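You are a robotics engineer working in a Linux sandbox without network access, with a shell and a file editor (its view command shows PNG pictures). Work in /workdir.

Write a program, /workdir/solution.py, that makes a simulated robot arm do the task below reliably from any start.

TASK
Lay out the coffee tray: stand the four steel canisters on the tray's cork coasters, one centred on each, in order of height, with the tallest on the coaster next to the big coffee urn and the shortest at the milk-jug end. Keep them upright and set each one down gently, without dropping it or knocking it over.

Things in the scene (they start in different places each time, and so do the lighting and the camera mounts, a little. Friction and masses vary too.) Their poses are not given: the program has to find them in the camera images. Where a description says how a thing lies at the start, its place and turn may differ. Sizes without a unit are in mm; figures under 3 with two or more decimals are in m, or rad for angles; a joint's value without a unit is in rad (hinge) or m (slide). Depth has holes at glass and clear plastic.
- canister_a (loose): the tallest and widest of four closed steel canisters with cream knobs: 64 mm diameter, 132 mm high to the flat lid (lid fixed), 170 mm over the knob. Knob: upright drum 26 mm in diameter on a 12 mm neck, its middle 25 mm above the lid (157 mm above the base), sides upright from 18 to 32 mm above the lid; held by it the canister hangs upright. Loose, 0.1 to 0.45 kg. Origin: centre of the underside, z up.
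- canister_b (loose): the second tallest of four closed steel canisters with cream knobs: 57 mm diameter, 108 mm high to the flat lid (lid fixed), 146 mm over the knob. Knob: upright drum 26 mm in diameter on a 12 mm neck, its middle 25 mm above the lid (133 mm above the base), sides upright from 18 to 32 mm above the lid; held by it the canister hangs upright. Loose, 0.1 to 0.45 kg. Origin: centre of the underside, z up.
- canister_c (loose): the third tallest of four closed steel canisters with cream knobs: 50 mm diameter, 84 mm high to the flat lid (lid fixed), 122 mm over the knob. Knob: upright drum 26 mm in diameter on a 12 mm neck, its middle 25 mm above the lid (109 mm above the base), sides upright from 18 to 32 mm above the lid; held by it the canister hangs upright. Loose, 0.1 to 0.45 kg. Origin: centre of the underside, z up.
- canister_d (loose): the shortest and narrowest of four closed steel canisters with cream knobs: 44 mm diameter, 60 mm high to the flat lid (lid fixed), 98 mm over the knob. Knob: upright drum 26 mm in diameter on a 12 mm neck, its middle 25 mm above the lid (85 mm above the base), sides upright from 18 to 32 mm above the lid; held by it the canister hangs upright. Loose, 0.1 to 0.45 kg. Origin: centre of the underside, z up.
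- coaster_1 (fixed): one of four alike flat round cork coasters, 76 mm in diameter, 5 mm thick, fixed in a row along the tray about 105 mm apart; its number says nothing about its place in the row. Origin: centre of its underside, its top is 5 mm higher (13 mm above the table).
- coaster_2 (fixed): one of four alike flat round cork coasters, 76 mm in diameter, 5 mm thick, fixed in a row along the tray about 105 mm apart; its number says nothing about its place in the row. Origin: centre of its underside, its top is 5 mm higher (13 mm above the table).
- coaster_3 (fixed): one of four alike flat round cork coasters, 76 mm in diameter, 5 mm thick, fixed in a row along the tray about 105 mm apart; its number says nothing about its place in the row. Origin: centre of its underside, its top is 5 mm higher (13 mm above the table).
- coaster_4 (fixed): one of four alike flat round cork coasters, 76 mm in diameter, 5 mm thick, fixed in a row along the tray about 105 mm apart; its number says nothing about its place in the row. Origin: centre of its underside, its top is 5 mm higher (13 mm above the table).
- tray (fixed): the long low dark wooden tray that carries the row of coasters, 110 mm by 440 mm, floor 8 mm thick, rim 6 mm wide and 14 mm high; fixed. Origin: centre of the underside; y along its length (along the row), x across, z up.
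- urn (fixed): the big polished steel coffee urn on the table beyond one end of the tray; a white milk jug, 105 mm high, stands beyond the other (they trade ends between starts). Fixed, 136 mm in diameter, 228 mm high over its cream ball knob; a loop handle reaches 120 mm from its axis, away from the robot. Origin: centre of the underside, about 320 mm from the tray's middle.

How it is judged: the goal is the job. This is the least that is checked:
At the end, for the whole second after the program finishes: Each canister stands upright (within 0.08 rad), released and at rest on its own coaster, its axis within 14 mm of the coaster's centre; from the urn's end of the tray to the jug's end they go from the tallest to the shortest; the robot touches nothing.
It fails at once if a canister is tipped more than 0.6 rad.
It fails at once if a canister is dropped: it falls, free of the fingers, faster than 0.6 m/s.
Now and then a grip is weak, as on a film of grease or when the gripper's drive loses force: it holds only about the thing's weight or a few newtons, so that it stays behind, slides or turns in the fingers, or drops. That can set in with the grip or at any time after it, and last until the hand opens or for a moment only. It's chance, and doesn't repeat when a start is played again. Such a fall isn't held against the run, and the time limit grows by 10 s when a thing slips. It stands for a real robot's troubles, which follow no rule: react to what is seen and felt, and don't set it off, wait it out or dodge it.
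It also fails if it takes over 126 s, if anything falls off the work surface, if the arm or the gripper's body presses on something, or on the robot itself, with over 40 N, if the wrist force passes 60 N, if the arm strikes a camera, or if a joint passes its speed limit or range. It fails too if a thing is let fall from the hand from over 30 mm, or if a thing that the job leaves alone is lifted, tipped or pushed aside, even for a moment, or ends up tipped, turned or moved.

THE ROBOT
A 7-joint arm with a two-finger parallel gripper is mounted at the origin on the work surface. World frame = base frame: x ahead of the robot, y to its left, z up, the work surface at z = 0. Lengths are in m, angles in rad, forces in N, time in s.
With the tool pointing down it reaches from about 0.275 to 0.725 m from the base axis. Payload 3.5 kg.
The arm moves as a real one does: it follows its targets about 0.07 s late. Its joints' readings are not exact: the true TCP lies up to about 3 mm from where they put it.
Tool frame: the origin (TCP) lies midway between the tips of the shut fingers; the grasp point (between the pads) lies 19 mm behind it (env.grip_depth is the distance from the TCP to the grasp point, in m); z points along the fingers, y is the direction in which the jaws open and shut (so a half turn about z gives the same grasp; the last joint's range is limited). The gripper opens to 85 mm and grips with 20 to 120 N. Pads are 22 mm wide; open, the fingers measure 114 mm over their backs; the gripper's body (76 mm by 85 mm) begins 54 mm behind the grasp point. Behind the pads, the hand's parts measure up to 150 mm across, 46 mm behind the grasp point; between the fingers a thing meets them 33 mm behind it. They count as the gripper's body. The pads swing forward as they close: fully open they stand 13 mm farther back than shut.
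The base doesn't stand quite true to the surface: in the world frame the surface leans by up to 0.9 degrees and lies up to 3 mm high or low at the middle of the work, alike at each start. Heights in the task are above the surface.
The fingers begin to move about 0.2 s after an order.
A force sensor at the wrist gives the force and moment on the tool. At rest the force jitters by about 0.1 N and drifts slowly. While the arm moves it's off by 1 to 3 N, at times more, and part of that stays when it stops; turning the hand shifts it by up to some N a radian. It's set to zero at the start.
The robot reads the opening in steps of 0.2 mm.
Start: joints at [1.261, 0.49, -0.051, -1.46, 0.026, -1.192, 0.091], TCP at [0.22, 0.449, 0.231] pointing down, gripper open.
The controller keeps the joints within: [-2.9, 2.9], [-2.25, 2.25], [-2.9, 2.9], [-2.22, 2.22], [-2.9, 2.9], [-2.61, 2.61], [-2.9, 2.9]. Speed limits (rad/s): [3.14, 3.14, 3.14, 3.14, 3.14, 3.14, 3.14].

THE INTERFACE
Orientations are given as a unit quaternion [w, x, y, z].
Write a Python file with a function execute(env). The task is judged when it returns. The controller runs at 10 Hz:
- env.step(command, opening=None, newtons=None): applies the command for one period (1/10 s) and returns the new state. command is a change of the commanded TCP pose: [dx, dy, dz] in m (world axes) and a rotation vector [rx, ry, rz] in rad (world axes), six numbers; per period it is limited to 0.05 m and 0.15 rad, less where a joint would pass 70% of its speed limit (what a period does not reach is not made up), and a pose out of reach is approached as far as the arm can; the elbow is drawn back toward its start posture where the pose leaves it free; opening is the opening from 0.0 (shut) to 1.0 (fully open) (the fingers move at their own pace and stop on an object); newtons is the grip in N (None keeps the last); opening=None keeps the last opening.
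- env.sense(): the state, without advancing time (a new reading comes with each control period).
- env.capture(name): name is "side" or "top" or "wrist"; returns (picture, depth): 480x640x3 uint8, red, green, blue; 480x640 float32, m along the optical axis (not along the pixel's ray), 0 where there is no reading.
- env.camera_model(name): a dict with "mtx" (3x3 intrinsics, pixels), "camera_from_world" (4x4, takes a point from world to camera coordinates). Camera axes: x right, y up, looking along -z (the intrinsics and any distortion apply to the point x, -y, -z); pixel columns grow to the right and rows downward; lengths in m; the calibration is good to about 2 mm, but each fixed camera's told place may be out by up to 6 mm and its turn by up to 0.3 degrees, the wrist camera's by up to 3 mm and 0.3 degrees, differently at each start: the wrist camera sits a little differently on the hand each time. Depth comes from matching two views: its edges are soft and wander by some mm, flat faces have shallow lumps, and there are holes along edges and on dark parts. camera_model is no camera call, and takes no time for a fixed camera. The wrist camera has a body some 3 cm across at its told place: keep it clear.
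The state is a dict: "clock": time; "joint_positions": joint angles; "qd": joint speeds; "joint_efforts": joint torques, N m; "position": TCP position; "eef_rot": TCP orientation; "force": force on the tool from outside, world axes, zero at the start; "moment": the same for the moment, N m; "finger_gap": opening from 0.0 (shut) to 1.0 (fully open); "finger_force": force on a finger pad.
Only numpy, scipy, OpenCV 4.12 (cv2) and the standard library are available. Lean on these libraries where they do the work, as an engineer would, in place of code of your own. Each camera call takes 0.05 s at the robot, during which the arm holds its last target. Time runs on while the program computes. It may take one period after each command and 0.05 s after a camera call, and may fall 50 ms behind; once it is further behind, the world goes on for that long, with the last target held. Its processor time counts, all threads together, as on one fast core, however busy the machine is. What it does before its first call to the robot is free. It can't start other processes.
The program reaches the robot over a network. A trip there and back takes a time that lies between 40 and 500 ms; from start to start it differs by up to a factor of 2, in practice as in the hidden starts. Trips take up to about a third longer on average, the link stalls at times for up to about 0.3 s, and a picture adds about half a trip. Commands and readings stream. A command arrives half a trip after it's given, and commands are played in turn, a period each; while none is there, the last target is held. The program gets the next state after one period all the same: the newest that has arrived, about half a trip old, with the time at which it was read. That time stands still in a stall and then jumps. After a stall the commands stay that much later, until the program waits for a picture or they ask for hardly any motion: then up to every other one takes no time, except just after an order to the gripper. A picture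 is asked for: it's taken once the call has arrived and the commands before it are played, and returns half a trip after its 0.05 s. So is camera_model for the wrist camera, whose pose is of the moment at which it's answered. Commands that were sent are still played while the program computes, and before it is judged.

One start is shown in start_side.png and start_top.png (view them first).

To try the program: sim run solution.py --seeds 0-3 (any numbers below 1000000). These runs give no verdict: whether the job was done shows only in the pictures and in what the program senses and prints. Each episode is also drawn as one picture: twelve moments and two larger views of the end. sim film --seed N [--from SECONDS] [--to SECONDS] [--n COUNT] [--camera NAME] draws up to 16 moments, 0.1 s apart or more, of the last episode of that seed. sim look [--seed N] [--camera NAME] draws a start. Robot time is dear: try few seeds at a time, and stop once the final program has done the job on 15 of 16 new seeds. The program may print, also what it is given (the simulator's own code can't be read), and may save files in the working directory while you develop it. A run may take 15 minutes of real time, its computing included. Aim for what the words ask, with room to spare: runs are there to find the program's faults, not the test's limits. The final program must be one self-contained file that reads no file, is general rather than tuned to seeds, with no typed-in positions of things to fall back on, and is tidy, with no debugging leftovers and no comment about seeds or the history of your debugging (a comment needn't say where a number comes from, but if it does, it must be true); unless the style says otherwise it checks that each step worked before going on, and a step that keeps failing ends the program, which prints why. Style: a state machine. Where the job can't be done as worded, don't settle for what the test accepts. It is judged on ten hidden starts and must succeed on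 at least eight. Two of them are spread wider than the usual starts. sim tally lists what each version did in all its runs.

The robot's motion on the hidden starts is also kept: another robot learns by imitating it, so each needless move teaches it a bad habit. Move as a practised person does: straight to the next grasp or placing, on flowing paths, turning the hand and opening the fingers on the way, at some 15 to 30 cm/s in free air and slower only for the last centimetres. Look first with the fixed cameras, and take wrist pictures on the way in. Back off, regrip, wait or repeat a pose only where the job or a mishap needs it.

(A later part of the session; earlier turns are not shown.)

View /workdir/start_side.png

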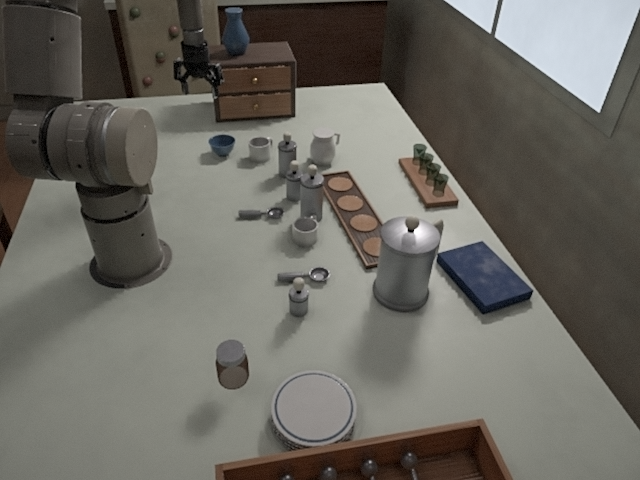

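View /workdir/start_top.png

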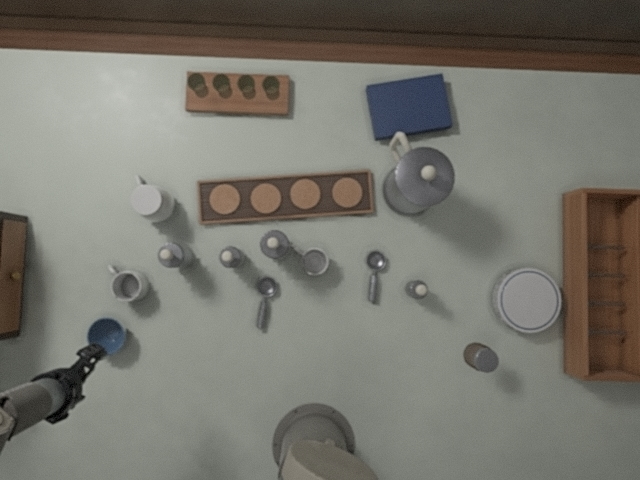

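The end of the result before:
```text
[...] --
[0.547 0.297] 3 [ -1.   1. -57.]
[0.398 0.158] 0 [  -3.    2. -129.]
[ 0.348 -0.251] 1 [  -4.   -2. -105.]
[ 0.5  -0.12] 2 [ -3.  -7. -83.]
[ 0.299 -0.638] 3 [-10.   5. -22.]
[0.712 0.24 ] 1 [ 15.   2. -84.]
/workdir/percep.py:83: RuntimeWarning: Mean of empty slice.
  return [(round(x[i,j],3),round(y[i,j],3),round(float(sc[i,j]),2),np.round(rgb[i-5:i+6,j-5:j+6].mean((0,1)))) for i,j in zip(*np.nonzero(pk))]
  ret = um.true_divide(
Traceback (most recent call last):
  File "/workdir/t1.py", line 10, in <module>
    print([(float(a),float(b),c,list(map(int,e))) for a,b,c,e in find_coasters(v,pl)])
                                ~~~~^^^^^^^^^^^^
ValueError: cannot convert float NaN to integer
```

```bash
cd /workdir; cat percep.py > proto.py; cat >> proto.py <<'E'

import pickle
def execute(env):
    np.set_printoptions(precision=4,suppress=True,linewidth=200)
    log=[];pics=[]
    rgb,dep=env.capture('top');m=env.camera_model('top')
    v=View(rgb,dep,m['mtx'],np.linalg.inv(m['camera_from_world']))
    pl=fit_table(v.points(4));xy,c=find_canisters(v,pl)
    t=abs(c[...,0])+abs(c[...,1])+np.maximum(0,c[...,2]+.04); t=np.nan_to_num(t,nan=1)
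    cans=[xy[t[:,k].argmin()] for k in range(4)]
    co=sorted([np.array(q[:2]) for q in find_coasters(v,pl) if q[2]>.6],key=lambda p:-p[1])
    s=env.sense();st={'p':s['position'].copy(),'R':Rotation.from_quat(s['eef_rot'],scalar_first=True)}
    def step(p,R,tag,**k):
        s=env.step(np.r_[p-st['p'],(R*st['R'].inv()).as_rotvec()],**k);st['p']=p;st['R']=R
        log.append((tag,p,R.as_quat(),s));return s
    def move(p,R,T,tag,**k):
        p0,R0=st['p'],st['R'];n=int(T*10)
        for i in range(1,n+1):
            a=(1-np.cos(np.pi*i/n))/2
            step(p0+(p-p0)*a,Rotation.from_rotvec((R*R0.inv()).as_rotvec()*a)*R0,tag,**k)
    def hold(n,tag,**k):
        for i in range(n): step(st['p'],st['R'],tag,**k)
    def pic(tag):
        s0=env.sense();r=env.capture('wrist');s1=env.sense();m=env.camera_model('wrist');s2=env.sense()
        pics.append((tag,r,m,s0,s1,s2,st['p']))
    def ori(y):
        n=np.r_[-pl[:2],1];z=-n/np.linalg.norm(n);x=np.array([np.cos(y),np.sin(y),0]);x-=z*(x@z);x/=np.linalg.norm(x)
        return Rotation.from_matrix(np.c_[x,np.cross(z,x),z])
    hold(3,'start');pic('start')
    for k in (0,3):
        h=SIZES[k][2];g=at(pl,cans[k],h+.010);R=ori(np.arctan2(g[1],g[0]))
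        move(st['p']*[1,1,0]+[0,0,.25],st['R'],.8,'up')
        move(g*[1,1,0]+[0,0,.25],R,2.5,'reach',opening=.7)
        move(g+[0,0,.05],R,1.,'reach');pic('look');hold(4,'h');pic('look2')
        move(g,R,.8,'down');hold(12,'close',opening=0,newtons=40);pic('held')
        move(g+[0,0,.1],R,1.,'lift');hold(3,'h')
        e=at(pl,co[k],h+.010+.013);R=ori(0)
        move(e+[-.05,0,.1],R,2.5,'carry');move(e+[-.05,0,.04],R,.8,'carry');pic('place');hold(4,'h');pic('place2')
        move(e+[0,0,.012],R,.8,'lower');hold(3,'h')
        f0=env.sense()['force'][2]
        for i in range(30):
            s=step(st['p']-[0,0,.001],R,'touch')
            if s['force'][2]-f0>6:break
        hold(3,'h');hold(8,'open',opening=.7);move(st['p']+[0,0,.05],R,.7,'up');pic('after')
    pickle.dump((log,pics,pl,cans,co),open('/workdir/data/proto.pkl','wb'))
E
sim run proto.py --seeds 0; cat > t2.py <<'E'
import pickle,numpy as np,cv2
np.set_printoptions(precision=1,suppress=True,linewidth=200)
log,pics,pl,cans,co=pickle.load(open('data/proto.pkl','rb'))
for tag,p,q,s in log: print(tag,'%.2f'%s['clock'],p*1e3,(s['position']-p)*1e3,s['force'],'%.3f %.1f'%(s['finger_gap'],s['finger_force'])) if tag not in('reach','up') else 0
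for tag,r,m,s0,s1,s2,p in pics: print(tag,[(round(s['clock'],3),(s['position']-p)*1e3) for s in(s0,s1,s2)])
ims=[p[1][0][...,::-1] for p in pics if p[0] in('look','place','after')]
cv2.imwrite('m1.png',np.vstack([np.hstack(ims[:3]),np.hstack(ims[3:])]))
ims=[cv2.applyColorMap(np.clip((p[1][1]-.1)/.27*255,0,255).astype('u1'),cv2.COLORMAP_TURBO) for p in pics if p[0] in('look','place','after')]
cv2.imwrite('m2.png',np.vstack([np.hstack(ims[:3]),np.hstack(ims[3:])]))
E
python3 t2.py; ls pics
```

View /workdir/m1.png

View /workdir/m2.png

```text
seed 0: ran (37.96 s)
  peaks (forces smoothed over 0.04 s; joint_speed as a share of its limit): {'wrist_N': 13.21, 'joint_speed': 0.17}
seed 0 drawn, picture: /workdir/pics/film_13_0.png
1 run
start 0.19 [217.2 446.  225.3] [-0.1 -0.  -0.1] [-0.  0.  0.] 1.000 0.0
start 0.30 [217.2 446.  225.3] [-0.1 -0.  -0.1] [-0.1 -0.1  0.1] 1.000 0.0
start 0.39 [217.2 446.  225.3] [-0.1 -0.  -0.1] [-0.1 -0.2  0.2] 1.000 0.0
h 5.12 [459.  374.9 195. ] [2.6 2.8 5.9] [ 0.7 -0.2  0. ] 0.700 0.0
h 5.22 [459.  374.9 195. ] [2.6 3.  5.6] [ 0.8 -0.4  0.2] 0.700 0.0
h 5.33 [459.  374.9 195. ] [2.3 3.  4.9] [ 0.8 -0.2 -0.2] 0.700 0.0
h 5.42 [459.  374.9 195. ] [2.2 2.9 4.8] [ 0.7 -0.2 -0.1] 0.700 0.0
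down 5.69 [459.  374.9 193. ] [2.5 3.1 7.7] [ 0.7 -0.3  0.3] 0.700 0.0
down 5.79 [459.  374.9 187.6] [ 2.8  3.3 11.9] [ 0.9 -0.4  0.5] 0.700 0.0
down 5.89 [459.  374.9 179.5] [ 3.1  3.8 16.2] [ 0.9 -0.7  1.2] 0.700 0.0
down 5.99 [459.  374.9 170. ] [ 2.7  3.7 16.8] [1.2 0.2 0.5] 0.700 0.0
down 6.08 [459.  374.9 160.4] [ 2.2  3.6 16.4] [ 0.8  0.3 -0.3] 0.700 0.0
down 6.19 [459.  374.9 152.3] [ 2.2  3.3 13.6] [ 0.7 -0.5  0. ] 0.700 0.0
down 6.29 [459.  374.9 146.9] [ 2.6  2.6 10.9] [ 0.6 -0.6  0.1] 0.700 0.0
down 6.39 [459.  374.9 145. ] [2.4 2.6 7.4] [ 0.9 -0.2 -0.2] 0.700 0.0
close 6.49 [459.  374.9 145. ] [2.4 2.6 5.6] [ 0.7 -0.2 -0.1] 0.700 0.0
close 6.58 [459.  374.9 145. ] [2.7 2.6 5.8] [ 0.7 -0.1  0.3] 0.700 0.0
close 6.69 [459.  374.9 145. ] [2.6 2.7 5.6] [ 1.1 -0.3  0.1] 0.618 0.0
close 6.79 [459.  374.9 145. ] [1.7 3.5 5. ] [ 0.5  0.  -0.2] 0.443 0.0
close 6.88 [459.  374.9 145. ] [1.8 3.5 5.1] [-0.5  0.7  5.7] 0.286 37.6
close 6.99 [459.  374.9 145. ] [2.  3.1 5.3] [ 0.8  0.2 -2.7] 0.283 39.5
close 7.09 [459.  374.9 145. ] [2.  2.9 5.4] [ 0.3 -0.2 -2.9] 0.283 39.5
close 7.19 [459.  374.9 145. ] [2.3 3.1 5.7] [ 0.7  0.  -2.6] 0.283 39.5
close 7.29 [459.  374.9 145. ] [2.4 3.1 5.8] [ 0.6  0.  -2.9] 0.283 39.5
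close 7.38 [459.  374.9 145. ] [2.4 3.1 5.9] [ 0.7 -0.2 -2.8] 0.283 39.5
close 7.49 [459.  374.9 145. ] [2.8 3.2 6.4] [ 0.1 -0.9  0.3] 0.176 0.0
close 7.59 [459.  374.9 145. ] [2.7 3.2 6.3] [ 0.9 -0.2 -0. ] 0.007 0.0
lift 7.86 [459.  374.9 147.4] [2.7 3.3 3.7] [1.7 0.5 0.4] 0.000 0.3
lift 7.96 [459.  374.9 154.5] [ 1.7  2.5 -2.2] [ 1.2  0.3 -0.9] 0.000 0.2
lift 8.05 [459.  374.9 165.6] [ 1.   1.9 -7.5] [ 1.   0.3 -1.3] 0.000 0.2
lift 8.16 [459.  374.9 179.5] [ 2.1  2.7 -8.3] [ 0.5 -0.3 -0.3] 0.000 0.0
lift 8.26 [459.  374.9 195. ] [ 2.4  2.9 -9.2] [ 1.2 -0.5 -0.1] 0.000 0.0
lift 8.36 [459.  374.9 210.4] [ 2.4  2.9 -9. ] [ 0.6 -1.2  0.1] 0.000 0.0
lift 8.46 [459.  374.9 224.3] [ 2.6  3.  -7.3] [ 0.5 -0.3  0.4] 0.000 0.0
lift 8.56 [459.  374.9 235.4] [ 2.7  3.1 -4.1] [ 0.6 -0.5  0.4] 0.000 0.0
lift 8.66 [459.  374.9 242.5] [2.9 3.2 0.2] [ 0.7 -1.   0.2] 0.000 0.0
lift 8.75 [459.  374.9 245. ] [2.9 3.3 4.1] [ 1.1 -0.   0.6] 0.000 0.0
h 8.86 [459.  374.9 245. ] [2.6 3.2 6.3] [ 0.7 -0.1  0.2] 0.000 0.0
h 8.96 [459.  374.9 245. ] [2.5 3.2 6.1] [ 0.8 -0.2 -0. ] 0.000 0.0
h 9.06 [459.  374.9 245. ] [2.6 3.2 6.2] [ 0.6 -0.3  0.1] 0.000 0.0
carry 9.16 [459.6 373.8 245. ] [2.1 4.5 6.1] [ 0.7 -0.2  0.1] 0.000 0.0
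carry 9.26 [461.2 370.3 245.1] [0.9 7.1 5.9] [ 0.7 -0.   0.3] 0.000 0.0
carry 9.36 [464.  364.5 245.3] [-0.8  9.6  5.6] [0.8 0.5 0. ] 0.000 0.0
carry 9.45 [467.7 356.6 245.6] [-1.8 12.1  5.6] [0.7 0.1 0.4] 0.000 0.0
carry 9.56 [472.5 346.6 246. ] [-2.2 13.   5.8] [ 1.2 -1.1 -0.1] 0.000 0.0
carry 9.66 [478.1 334.7 246.4] [-5.9 20.9  5.4] [0.2 0.7 0.2] 0.000 0.0
carry 9.75 [484.6 321.1 246.9] [-7.9 24.8  5.1] [ 0.7 -0.4  0. ] 0.000 0.0
carry 9.86 [491.7 306.  247.4] [-7.8 24.7  5.3] [ 0.4 -0.4  0.2] 0.000 0.0
carry 9.96 [499.5 289.7 248. ] [-8.8 26.8  5.3] [ 0.2 -0.2 -0.4] 0.000 0.0
carry 10.06 [507.7 272.3 248.6] [-9.6 28.5  5.2] [1.2 0.6 0.2] 0.000 0.0
carry 10.16 [516.3 254.3 249.2] [-10.1  29.6   5.1] [ 0.7  0.4 -0.6] 0.000 0.0
carry 10.26 [525.1 235.8 249.9] [-10.6  30.4   5. ] [ 0.3 -0.3 -0.4] 0.000 0.0
carry 10.36 [533.9 217.1 250.6] [-11.1  30.6   5. ] [ 1.1 -1.1 -0.2] 0.000 0.0
carry 10.46 [542.7 198.6 251.2] [-10.9  30.4   6. ] [ 1.5 -0.4 -0.3] 0.000 0.0
carry 10.56 [551.3 180.6 251.9] [-10.6  29.9   5.9] [ 1.8 -0.8  0.2] 0.000 0.0
carry 10.66 [559.5 163.3 252.5] [-10.2  28.8   5.8] [ 2.  -1.6  0.5] 0.000 0.0
carry 10.76 [567.3 146.9 253.1] [-9.6 27.3  5.9] [ 0.8 -1.6  0.9] 0.000 0.0
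carry 10.85 [574.4 131.8 253.6] [-9.4 26.9  5.8] [ 1.1 -1.6 -0.3] 0.000 0.0
carry 10.96 [580.9 118.2 254.1] [-7.9 23.3  5.9] [ 2.2 -1.1 -0.2] 0.000 0.0
carry 11.05 [586.5 106.4 254.5] [-7.2 21.7  5.8] [ 2.3 -1.2  0.2] 0.000 0.0
carry 11.15 [591.3  96.4 254.9] [-5.6 19.   5.6] [ 1.1 -1.3 -0.2] 0.000 0.0
carry 11.25 [595.   88.4 255.2] [-4.1 16.4  5.3] [ 1.5 -1.2  0.2] 0.000 0.0
carry 11.35 [597.8  82.7 255.4] [-2.5 13.1  5.4] [ 1.2 -1.5  0.2] 0.000 0.0
carry 11.46 [599.4  79.2 255.5] [-0.5  9.2  5.6] [ 1.9 -1.8 -0.3] 0.000 0.0
carry 11.56 [600.   78.  255.5] [1.1 5.8 5.7] [ 1.4 -1.6  0.2] 0.000 0.0
carry 11.66 [600.   78.  253.2] [2.2 3.5 8.1] [ 1.6 -1.7  0.4] 0.000 0.0
carry 11.76 [600.   78.  246.7] [ 2.7  3.4 14.2] [ 1.6 -1.5  0.6] 0.000 0.0
carry 11.85 [600.  78. 237.] [ 3.5  3.9 21. ] [ 1.6 -1.5  0.9] 0.000 0.0
carry 11.96 [600.   78.  225.5] [ 3.   3.8 23.8] [ 2.1 -1.5  0.4] 0.000 0.0
carry 12.06 [600.  78. 214.] [ 2.6  4.1 23.4] [ 1.6 -0.6 -0.2] 0.000 0.0
carry 12.16 [600.   78.  204.3] [ 2.4  3.  21. ] [ 1.6 -1.2 -0.4] 0.000 0.0
carry 12.26 [600.   78.  197.8] [ 2.2  2.4 16.6] [ 1.2 -0.6 -0.2] 0.000 0.0
carry 12.36 [600.   78.  195.5] [ 2.1  2.5 10.5] [ 1.7 -0.9 -0.4] 0.000 0.0
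h 12.67 [600.   78.  195.5] [2.1 3.  5.6] [ 1.5 -1.5 -0. ] 0.000 0.0
h 12.77 [600.   78.  195.5] [2.4 3.9 5.5] [ 1.7 -1.   0.4] 0.000 0.0
h 12.86 [600.   78.  195.5] [2.2 3.8 4.8] [ 1.6 -1.2 -0.1] 0.000 0.0
h 12.97 [600.   78.  195.5] [2.3 3.4 5.3] [ 1.8 -1.5  0.4] 0.000 0.0
lower 13.22 [601.9  78.  194.5] [0.5 3.2 6.9] [ 1.5 -1.4  0.2] 0.000 0.0
lower 13.32 [607.3  78.  191.4] [-3.4  3.   9.9] [ 0.7 -1.8  0.3] 0.000 0.0
lower 13.43 [615.4  78.  186.9] [-5.5  3.3 12.1] [ 0.9 -0.8  0.7] 0.000 0.0
lower 13.53 [625.   78.  181.5] [-6.9  3.3 11.9] [ 0.9 -0.8  0. ] 0.000 0.0
lower 13.62 [634.6  78.  176.2] [-7.2  3.1 10.8] [ 1.2 -1.5 -0.5] 0.000 0.0
lower 13.72 [642.7  78.  171.6] [-5.8  3.   9.5] [ 1.5 -1.  -0.1] 0.000 0.0
lower 13.82 [648.1  78.  168.6] [-3.1  3.   7.5] [ 1.6 -1.3 -0. ] 0.000 0.0
lower 13.93 [650.   78.  167.5] [0.2 2.9 5.3] [ 1.9 -1.5  0.1] 0.000 0.0
h 14.03 [650.   78.  167.5] [2.3 3.  4.7] [ 1.6 -1.2 -0. ] 0.000 0.0
h 14.12 [650.   78.  167.5] [2.6 3.1 5.1] [ 1.5 -1.   0.2] 0.000 0.0
h 14.22 [650.   78.  167.5] [2.9 3.3 5.4] [ 1.5 -1.2  0.1] 0.000 0.0
touch 14.32 [650.   78.  166.5] [2.8 3.2 7. ] [ 1.5 -1.1  0.2] 0.000 0.0
touch 14.42 [650.   78.  165.5] [2.1 3.1 7.3] [ 1.4 -1.3  0.3] 0.000 0.0
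touch 14.52 [650.   78.  164.5] [2.2 3.1 7. ] [ 1.5 -1.2  0.2] 0.000 0.0
touch 14.62 [650.   78.  163.5] [2.4 3.1 7.1] [ 1.4 -1.6  0. ] 0.000 0.0
touch 14.72 [650.   78.  162.5] [2.4 3.1 7.3] [ 1.5 -1.4  0.1] 0.000 0.0
touch 14.82 [650.   78.  161.5] [2.5 3.1 7.4] [ 1.4 -1.2  0.1] 0.000 0.0
touch 14.93 [650.   78.  160.5] [2.6 3.1 7.6] [ 1.6 -1.5 -0. ] 0.000 0.0
touch 15.02 [650.   78.  159.5] [2.6 3.1 7.8] [ 1.4 -1.4 -0. ] 0.000 0.0
touch 15.12 [650.   78.  158.5] [2.7 3.1 8. ] [ 1.3 -1.3  0.3] 0.000 0.0
touch 15.22 [650.   78.  157.5] [2.7 3.1 7.9] [ 1.5 -1.3  0.5] 0.000 0.0
touch 15.32 [650.   78.  156.5] [2.5 3.1 7.4] [ 1.4 -1.3  0.1] 0.000 0.0
touch 15.42 [650.   78.  155.5] [2.5 3.1 7.2] [ 1.3 -1.5  0.2] 0.000 0.0
touch 15.52 [650.   78.  154.5] [2.5 3.1 7.1] [ 1.2 -1.5  0.1] 0.000 0.0
touch 15.62 [650.   78.  153.5] [2.5 3.1 7. ] [ 1.9 -1.3  0.1] 0.000 0.0
touch 15.72 [650.   78.  152.5] [2.5 3.1 7. ] [ 2.  -1.2  0.2] 0.000 0.0
touch 15.82 [650.   78.  151.5] [2.4 3.1 7. ] [ 1.6 -1.2  0. ] 0.000 0.0
touch 15.93 [650.   78.  150.5] [2.4 3.1 6.9] [ 1.6 -1.  -0.1] 0.000 0.0
touch 16.02 [650.   78.  149.5] [2.4 3.1 6.9] [ 1.6 -1.3  0.2] 0.000 0.0
touch 16.12 [650.   78.  148.5] [2.4 3.1 6.9] [ 1.6 -1.1  0.1] 0.000 0.0
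touch 16.23 [650.   78.  147.5] [2.4 3.1 6.9] [ 1.6 -1.2  0.1] 0.000 0.0
touch 16.32 [650.   78.  146.5] [2.4 3.1 6.9] [ 1.4 -1.3  0.3] 0.000 0.0
touch 16.40 [650.   78.  145.5] [2.4 3.1 7.2] [ 1.1 -1.4  0.3] 0.000 0.0
touch 16.52 [650.   78.  144.5] [2.4 3.1 7. ] [ 1.6 -1.1  0.2] 0.000 0.0
touch 16.62 [650.   78.  143.5] [2.5 3.1 7.4] [ 1.6 -1.1  0.2] 0.000 0.0
touch 16.73 [650.   78.  142.5] [2.5 3.1 7.4] [ 1.5 -1.  -0. ] 0.000 0.0
touch 16.82 [650.   78.  141.5] [2.4 3.1 7.3] [ 1.7 -1.1  0.1] 0.000 0.0
touch 16.93 [650.   78.  140.5] [2.4 3.1 7.3] [ 1.8 -1.4  0.1] 0.000 0.0
touch 17.02 [650.   78.  139.5] [2.4 3.1 7.3] [ 1.5 -1.4  0.4] 0.000 0.0
touch 17.12 [650.   78.  138.5] [2.4 3.1 7.4] [ 1.5 -1.3  0.6] 0.000 0.0
touch 17.23 [650.   78.  137.5] [2.4 3.1 7.4] [ 1.6 -1.4  0.1] 0.000 0.0
h 17.32 [650.   78.  137.5] [2.4 3.1 6.4] [ 1.4 -1.4  0.1] 0.000 0.0
h 17.43 [650.   78.  137.5] [2.3 3.1 5.6] [ 1.4 -1.6 -0.2] 0.000 0.0
h 17.52 [650.   78.  137.5] [2.4 3.1 5.8] [ 1.5 -1.6  0.1] 0.000 0.0
open 17.62 [650.   78.  137.5] [2.4 3.1 5.6] [ 1.4 -1.6 -0.3] 0.000 0.0
open 17.73 [650.   78.  137.5] [2.4 3.1 5.6] [ 1.2 -1.5 -0.1] 0.000 0.0
open 17.82 [650.   78.  137.5] [2.1 3.1 5.3] [ 1.2 -1.4 -0. ] 0.007 0.0
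open 17.93 [650.   78.  137.5] [2.2 3.1 5.3] [ 1.4 -1.3  0.1] 0.185 0.0
open 18.02 [650.   78.  137.5] [2.2 3.1 5.2] [ 1.5 -1.3  0.3] 0.361 0.0
open 18.12 [650.   78.  137.5] [2.3 3.1 5.1] [ 1.5 -1.3  0.2] 0.536 0.0
open 18.23 [650.   78.  137.5] [2.2 3.1 5.1] [ 1.4 -1.5  0. ] 0.693 0.0
open 18.32 [650.   78.  137.5] [2.3 3.1 5.5] [ 1.6 -1.5  0.1] 0.700 0.0
h 23.79 [ 452.7 -171.3  123.5] [2.3 3.  5.9] [ 1.4 -2.1  0.1] 0.700 0.0
h 23.89 [ 452.7 -171.3  123.5] [2.5 3.2 5.9] [ 1.6 -2.1  0.2] 0.700 0.0
h 23.99 [ 452.7 -171.3  123.5] [2.6 3.3 5.8] [ 1.5 -2.   0. ] 0.700 0.0
h 24.06 [ 452.7 -171.3  123.5] [2.6 3.2 5.8] [ 1.5 -2.1 -0.1] 0.700 0.0
down 24.54 [ 452.7 -171.3  121.6] [2.5 3.3 7.8] [ 1.4 -2.   0.3] 0.700 0.0
down 24.65 [ 452.7 -171.3  116.2] [ 3.3  3.  12.6] [ 1.1 -1.7  0.8] 0.700 0.0
down 24.75 [ 452.7 -171.3  108.1] [ 3.6  2.7 15.8] [ 1.  -1.9  0.3] 0.700 0.0
down 24.85 [ 452.7 -171.3   98.5] [ 2.9  2.7 16.3] [ 1.7 -2.   0. ] 0.700 0.0
down 24.95 [ 452.7 -171.3   89. ] [ 2.4  3.1 15.5] [ 1.6 -1.8 -0. ] 0.700 0.0
down 25.04 [ 452.7 -171.3   80.9] [ 2.2  3.1 14.5] [ 1.6 -2.2 -0.5] 0.700 0.0
down 25.15 [ 452.7 -171.3   75.5] [ 2.1  3.2 10.9] [ 1.5 -2.2 -0.1] 0.700 0.0
down 25.25 [ 452.7 -171.3   73.5] [2.1 3.2 7.4] [ 2.  -2.6 -0. ] 0.700 0.0
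close 25.35 [ 452.7 -171.3   73.5] [2.2 3.2 5.7] [ 1.3 -1.9  0.1] 0.700 0.0
close 25.44 [ 452.7 -171.3   73.5] [2.4 3.1 5.8] [ 1.7 -1.8  0.3] 0.700 0.0
close 25.54 [ 452.7 -171.3   73.5] [2.4 3.2 5.7] [ 1.6 -1.9  0.1] 0.632 0.0
close 25.64 [ 452.7 -171.3   73.5] [2.4 3.2 5.7] [ 1.6 -1.8  0.1] 0.457 0.0
close 25.74 [ 452.7 -171.3   73.5] [2.5 3.2 5.8] [ 0.8  2.9 22.2] 0.286 39.1
close 25.85 [ 452.7 -171.3   73.5] [2.8 3.1 6. ] [ 2.7 -1.2  5.3] 0.286 39.9
close 25.95 [ 452.7 -171.3   73.5] [2.8 3.1 6. ] [ 2.5 -1.6  5.2] 0.286 39.9
close 26.04 [ 452.7 -171.3   73.5] [2.8 3.1 6. ] [ 2.5 -1.8  5.4] 0.286 39.9
close 26.15 [ 452.7 -171.3   73.5] [2.8 3.1 6. ] [ 2.5 -1.8  5.4] 0.286 39.9
close 26.25 [ 452.7 -171.3   73.5] [2.8 3.1 6. ] [ 2.5 -1.7  5.5] 0.286 39.9
close 26.35 [ 452.7 -171.3   73.5] [2.8 3.1 6. ] [ 2.5 -2.2  5.6] 0.286 39.9
close 26.45 [ 452.7 -171.3   73.5] [2.8 3.1 5.9] [ 2.4 -2.4  5.6] 0.286 39.9
lift 26.71 [ 452.7 -171.3   76. ] [2.8 3.1 3.5] [ 2.4 -2.3  5.6] 0.286 39.9
lift 26.82 [ 452.7 -171.3   83.1] [ 1.   4.  -3.1] [ 0.9 -2.2 -2.6] 0.286 39.3
lift 26.91 [ 452.7 -171.3   94.2] [ 0.   4.3 -8.2] [ 1.2 -1.5 -2.6] 0.286 39.3
lift 26.92 [ 452.7 -171.3  108.1] [  0.1   4.2 -21.3] [ 1.4 -1.8 -2.6] 0.286 39.3
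lift 26.92 [ 452.7 -171.3  123.5] [  0.1   4.2 -36.8] [ 1.4 -1.8 -2.6] 0.286 39.3
lift 27.22 [ 452.7 -171.3  139. ] [  3.5   2.8 -37. ] [ 3.8 -2.6 -2. ] 0.286 39.3
lift 27.32 [ 452.7 -171.3  152.9] [ -1.    4.6 -42.6] [ 0.8 -1.  -3.6] 0.286 39.3
lift 27.42 [ 452.7 -171.3  164. ] [  1.3   3.7 -36.2] [ 1.5 -2.1 -1.4] 0.286 39.3
lift 27.51 [ 452.7 -171.3  171.1] [  1.7   3.5 -28.4] [ 2.1 -1.5 -0.8] 0.286 39.3
lift 27.62 [ 452.7 -171.3  173.5] [  1.7   3.5 -15.5] [ 1.5 -1.6 -1.2] 0.286 39.3
h 27.72 [ 452.7 -171.3  173.5] [ 1.8  3.3 -4.1] [ 1.3 -1.6 -1.5] 0.286 39.3
h 27.82 [ 452.7 -171.3  173.5] [2.1 3.  3.4] [ 1.5 -1.7 -1.1] 0.286 39.3
h 27.92 [ 452.7 -171.3  173.5] [2.1 2.9 6. ] [ 1.6 -2.  -1.3] 0.286 39.3
carry 28.01 [ 453.1 -171.6  173.6] [1.7 3.6 5.7] [ 1.5 -1.7 -1.8] 0.286 39.3
carry 28.11 [ 454.4 -172.3  173.7] [0.7 4.3 5.6] [ 1.2 -1.8 -1.8] 0.286 39.3
carry 28.22 [ 456.5 -173.4  173.9] [0.2 4.4 6.4] [ 1.  -1.7 -1.6] 0.286 39.3
carry 28.32 [ 459.4 -175.   174.2] [-0.3  4.7  6.4] [ 1.3 -1.6 -1.6] 0.286 39.3
carry 28.42 [ 463.  -177.   174.6] [-1.2  5.2  5.9] [ 1.  -1.8 -1.4] 0.286 39.3
carry 28.42 [ 467.4 -179.4  175. ] [-5.5  7.5  5.5] [ 1.  -1.8 -1.4] 0.286 39.3
carry 28.42 [ 472.3 -182.1  175.5] [-10.5  10.3   5. ] [ 1.  -1.8 -1.4] 0.286 39.3
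carry 28.72 [ 477.8 -185.2  176.1] [-11.8  10.9   4.3] [ 1.4 -1.7 -1.9] 0.286 39.3
carry 28.81 [ 483.8 -188.5  176.7] [-17.5  13.9   4.1] [ 0.3 -1.  -1.6] 0.286 39.4
carry 28.92 [ 490.1 -191.9  177.3] [-17.9  14.2   4.2] [ 1.7 -1.9 -1.7] 0.286 39.4
carry 29.02 [ 496.7 -195.6  177.9] [-18.5  15.    3.8] [ 1.9 -1.4 -1.3] 0.286 39.4
carry 29.11 [ 503.5 -199.3  178.6] [-20.4  15.6   3.5] [ 1.5 -1.6 -1.4] 0.286 39.4
carry 29.22 [ 510.3 -203.   179.3] [-20.5  15.6   3.4] [ 1.7 -2.2 -1.7] 0.286 39.4
carry 29.32 [ 517.  -206.8  180. ] [-20.7  15.8   3.4] [ 1.3 -1.8 -1.2] 0.286 39.4
carry 29.41 [ 523.6 -210.4  180.6] [-21.1  16.    3.4] [ 1.3 -2.  -1.2] 0.286 39.4
carry 29.52 [ 529.9 -213.9  181.3] [-20.1  15.5   3.5] [ 1.  -0.7 -1.7] 0.286 39.4
carry 29.62 [ 535.9 -217.1  181.9] [-19.3  15.    3.5] [ 1.2 -0.8 -2.3] 0.286 39.4
carry 29.72 [ 541.4 -220.2  182.4] [-18.1  14.4   3.6] [ 1.6 -1.3 -2.1] 0.286 39.3
carry 29.82 [ 546.3 -222.9  182.9] [-16.7  13.6   3.8] [ 1.5 -0.7 -1.7] 0.286 39.3
carry 29.91 [ 550.7 -225.3  183.3] [-15.4  12.9   3.9] [ 1.8 -1.2 -2.2] 0.286 39.3
carry 30.02 [ 554.3 -227.3  183.7] [-12.8  11.5   4.2] [ 1.6 -1.4 -1.9] 0.286 39.3
carry 30.12 [ 557.2 -228.9  184. ] [-10.5  10.2   4.4] [ 1.3 -1.4 -1.2] 0.286 39.3
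carry 30.15 [ 559.3 -230.1  184.2] [-11.   10.5   4.4] [ 1.3 -1.3 -1.3] 0.286 39.3
carry 30.15 [ 560.6 -230.8  184.3] [-12.3  11.2   4.2] [ 1.3 -1.3 -1.3] 0.286 39.3
carry 30.41 [ 561.  -231.   184.4] [-2.8  6.   5.2] [ 2.  -1.4 -1.7] 0.286 39.3
carry 30.51 [ 561.  -231.   182.1] [-0.3  4.6  7.8] [ 1.6 -1.3 -1.8] 0.286 39.3
carry 30.62 [ 561.  -231.   175.6] [ 1.5  3.6 14.5] [ 1.5 -1.4 -1.6] 0.286 39.3
carry 30.72 [ 561.  -231.   165.8] [ 2.3  3.2 24.3] [ 1.3 -1.1 -1.6] 0.286 39.3
carry 30.82 [ 561.  -231.   154.4] [ 2.5  3.2 35.4] [ 1.  -1.1 -1.1] 0.286 39.4
carry 30.92 [ 561.  -231.   142.9] [ 4.4  2.6 43.5] [ 2.1 -1.5 -0.5] 0.286 39.4
carry 31.02 [ 561.  -231.   133.2] [ 3.1  1.9 43.8] [ 1.3 -1.5 -1.2] 0.286 39.4
carry 31.11 [ 561.  -231.   126.7] [ 2.3  2.3 39.4] [ 1.3 -1.5 -1.7] 0.286 39.3
carry 31.22 [ 561.  -231.   124.4] [ 2.2  2.9 28.7] [ 1.9 -1.2 -1.7] 0.286 39.3
h 31.73 [ 561.  -231.   124.4] [2.3 3.1 5.6] [ 1.3 -1.1 -1.7] 0.286 39.3
h 31.82 [ 561.  -231.   124.4] [2.4 3.1 5.8] [ 1.7 -1.1 -1.3] 0.286 39.3
h 31.93 [ 561.  -231.   124.4] [2.2 3.2 5.7] [ 1.5 -1.2 -1.7] 0.286 39.3
h 32.02 [ 561.  -231.   124.4] [2.2 3.2 5.8] [ 1.6 -1.2 -1.4] 0.286 39.3
lower 32.27 [ 562.9 -231.   123.3] [0.2 3.2 6.8] [ 1.4 -1.3 -1.6] 0.286 39.3
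lower 32.38 [ 568.3 -231.   120.3] [-3.2  2.6  9.8] [ 1.1 -1.3 -1.1] 0.286 39.4
lower 32.48 [ 576.4 -231.   115.7] [-6.   2.1 11.6] [ 0.8 -1.1 -0.8] 0.286 39.4
lower 32.58 [ 586.  -231.   110.4] [-7.1  3.  11.5] [ 1.3 -1.  -1.5] 0.286 39.4
lower 32.68 [ 595.6 -231.   105. ] [-7.2  3.5 10.7] [ 1.4 -0.8 -1.4] 0.286 39.3
lower 32.78 [ 603.7 -231.   100.5] [-5.8  3.5  9.4] [ 1.7 -1.4 -1. ] 0.286 39.3
lower 32.88 [ 609.1 -231.    97.4] [-3.7  3.6  7.8] [ 2.  -1.7 -2. ] 0.286 39.3
lower 32.98 [ 611.  -231.    96.4] [0.3 3.7 5.3] [ 2.3 -1.3 -1.6] 0.286 39.3
h 33.08 [ 611.  -231.    96.4] [2.3 3.5 4.8] [ 2.  -1.  -1.4] 0.286 39.3
h 33.18 [ 611.  -231.    96.4] [2.5 3.2 5.3] [ 2.  -1.1 -1.1] 0.286 39.3
h 33.28 [ 611.  -231.    96.4] [2.3 3.3 5. ] [ 1.7 -0.9 -1.7] 0.286 39.3
touch 33.38 [ 611.  -231.    95.4] [2.4 3.2 6.2] [ 1.6 -1.  -1.6] 0.286 39.3
touch 33.48 [ 611.  -231.    94.4] [2.4 3.3 7.3] [ 1.5 -0.8 -1.5] 0.286 39.3
touch 33.58 [ 611.  -231.    93.4] [3.1 2.9 8.1] [ 1.6 -1.2 -1.5] 0.286 39.3
touch 33.68 [ 611.  -231.    92.4] [3.1 3.1 8.5] [ 1.6 -1.1 -1.7] 0.286 39.3
touch 33.78 [ 611.  -231.    91.4] [3.1 3.2 8.4] [ 1.7 -1.3 -1.5] 0.286 39.3
touch 33.88 [ 611.  -231.    90.4] [2.9 3.4 7.6] [ 1.6 -1.5 -1.4] 0.286 39.3
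touch 33.98 [ 611.  -231.    89.4] [2.8 3.5 7.1] [ 1.5 -1.4 -1.5] 0.286 39.3
touch 34.08 [ 611.  -231.    88.4] [2.8 3.6 7. ] [ 1.6 -1.3 -1.4] 0.286 39.3
touch 34.17 [ 611.  -231.    87.4] [2.7 3.4 7. ] [ 1.5 -1.3 -1.5] 0.286 39.3
touch 34.28 [ 611.  -231.    86.4] [2.5 3.  7. ] [ 1.5 -1.3 -1.5] 0.286 39.3
touch 34.38 [ 611.  -231.    85.4] [2.5 3.2 6.9] [ 1.6 -1.4 -1.5] 0.286 39.3
touch 34.48 [ 611.  -231.    84.4] [2.5 3.3 6.9] [ 1.7 -1.3 -1.5] 0.286 39.3
touch 34.58 [ 611.  -231.    83.4] [2.5 3.3 6.9] [ 1.6 -1.4 -1.5] 0.286 39.3
touch 34.68 [ 611.  -231.    82.4] [2.7 3.  7.6] [0.4 0.4 7.4] 0.286 40.2
h 34.78 [ 611.  -231.    82.4] [3.1 2.9 7.6] [-0.6  1.5 13.2] 0.286 40.7
h 34.88 [ 611.  -231.    82.4] [3.1 2.9 7.6] [-0.8  1.4 13.1] 0.286 40.7
h 34.98 [ 611.  -231.    82.4] [3.1 2.9 7.6] [-0.7  1.4 13.1] 0.286 40.7
open 35.08 [ 611.  -231.    82.4] [3.1 2.9 7.6] [-0.7  1.3 13.1] 0.286 40.7
open 35.18 [ 611.  -231.    82.4] [3.1 2.9 7.6] [-0.8  1.4 13.1] 0.286 40.7
open 35.28 [ 611.  -231.    82.4] [3.  3.  6.6] [ 1.7 -1.2  0.5] 0.368 0.0
open 35.38 [ 611.  -231.    82.4] [2.5 3.1 6. ] [ 1.6 -1.3  0.7] 0.541 0.0
open 35.48 [ 611.  -231.    82.4] [2.5 3.2 5.8] [ 1.4 -1.3  0.2] 0.696 0.0
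open 35.58 [ 611.  -231.    82.4] [2.5 3.1 5.9] [ 1.6 -1.5  0.4] 0.700 0.0
open 35.68 [ 611.  -231.    82.4] [2.5 3.1 5.9] [ 1.5 -1.4  0.1] 0.700 0.0
open 35.78 [ 611.  -231.    82.4] [2.5 3.1 5.9] [ 1.5 -1.4  0.3] 0.700 0.0
start [(0.392, array([-0.1, -0. , -0.1])), (0.517, array([-0.1, -0. , -0.1])), (0.558, array([-0. , -0. , -0.1]))]
look [(4.858, array([2.3, 2.9, 7.1])), (4.967, array([2.9, 2.2, 6. ])), (5.025, array([2.8, 2.5, 6. ]))]
look2 [(5.425, array([2.2, 2.9, 4.8])), (5.542, array([2.4, 3. , 5.5])), (5.583, array([2.4, 3.1, 5.7]))]
held [(7.592, array([2.7, 3.2, 6.3])), (7.717, array([2.6, 3.2, 6.1])), (7.758, array([2.5, 3.2, 6. ]))]
place [(12.358, array([ 2.1,  2.5, 10.5])), (12.525, array([2. , 2.6, 5.7])), (12.567, array([2.2, 2.6, 5.9]))]
place2 [(12.967, array([2.3, 3.4, 5.3])), (13.083, array([2.4, 3.2, 5.8])), (13.125, array([2.4, 3.2, 5.8]))]
after [(19.025, array([3. , 3.2, 1.8])), (19.183, array([2.8, 3.2, 6.4])), (19.233, array([2.5, 3.2, 6.1]))]
look [(23.525, array([1.6, 2.7, 9.5])), (23.65, array([2.1, 2.9, 5.8])), (23.692, array([2.4, 2.9, 5.9]))]
look2 [(24.058, array([2.6, 3.2, 5.8])), (24.4, array([2.2, 3.3, 5.6])), (24.442, array([2.3, 3.3, 5.6]))]
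held [(26.45, array([2.8, 3.1, 5.9])), (26.558, array([2.8, 3.1, 5.9])), (26.608, array([2.8, 3.1, 5.9]))]
place [(31.217, array([ 2.2,  2.9, 28.7])), (31.575, array([2.2, 3.2, 5.5])), (31.617, array([2.4, 3.1, 5.7]))]
place2 [(32.025, array([2.2, 3.2, 5.8])), (32.142, array([2.1, 3.2, 5.8])), (32.183, array([2.2, 3.2, 5.8]))]
after [(36.483, array([2.9, 2.9, 4.1])), (36.592, array([2.8, 3. , 6.4])), (36.642, array([2.5, 3.1, 6.2]))]
film_13_0.png
```

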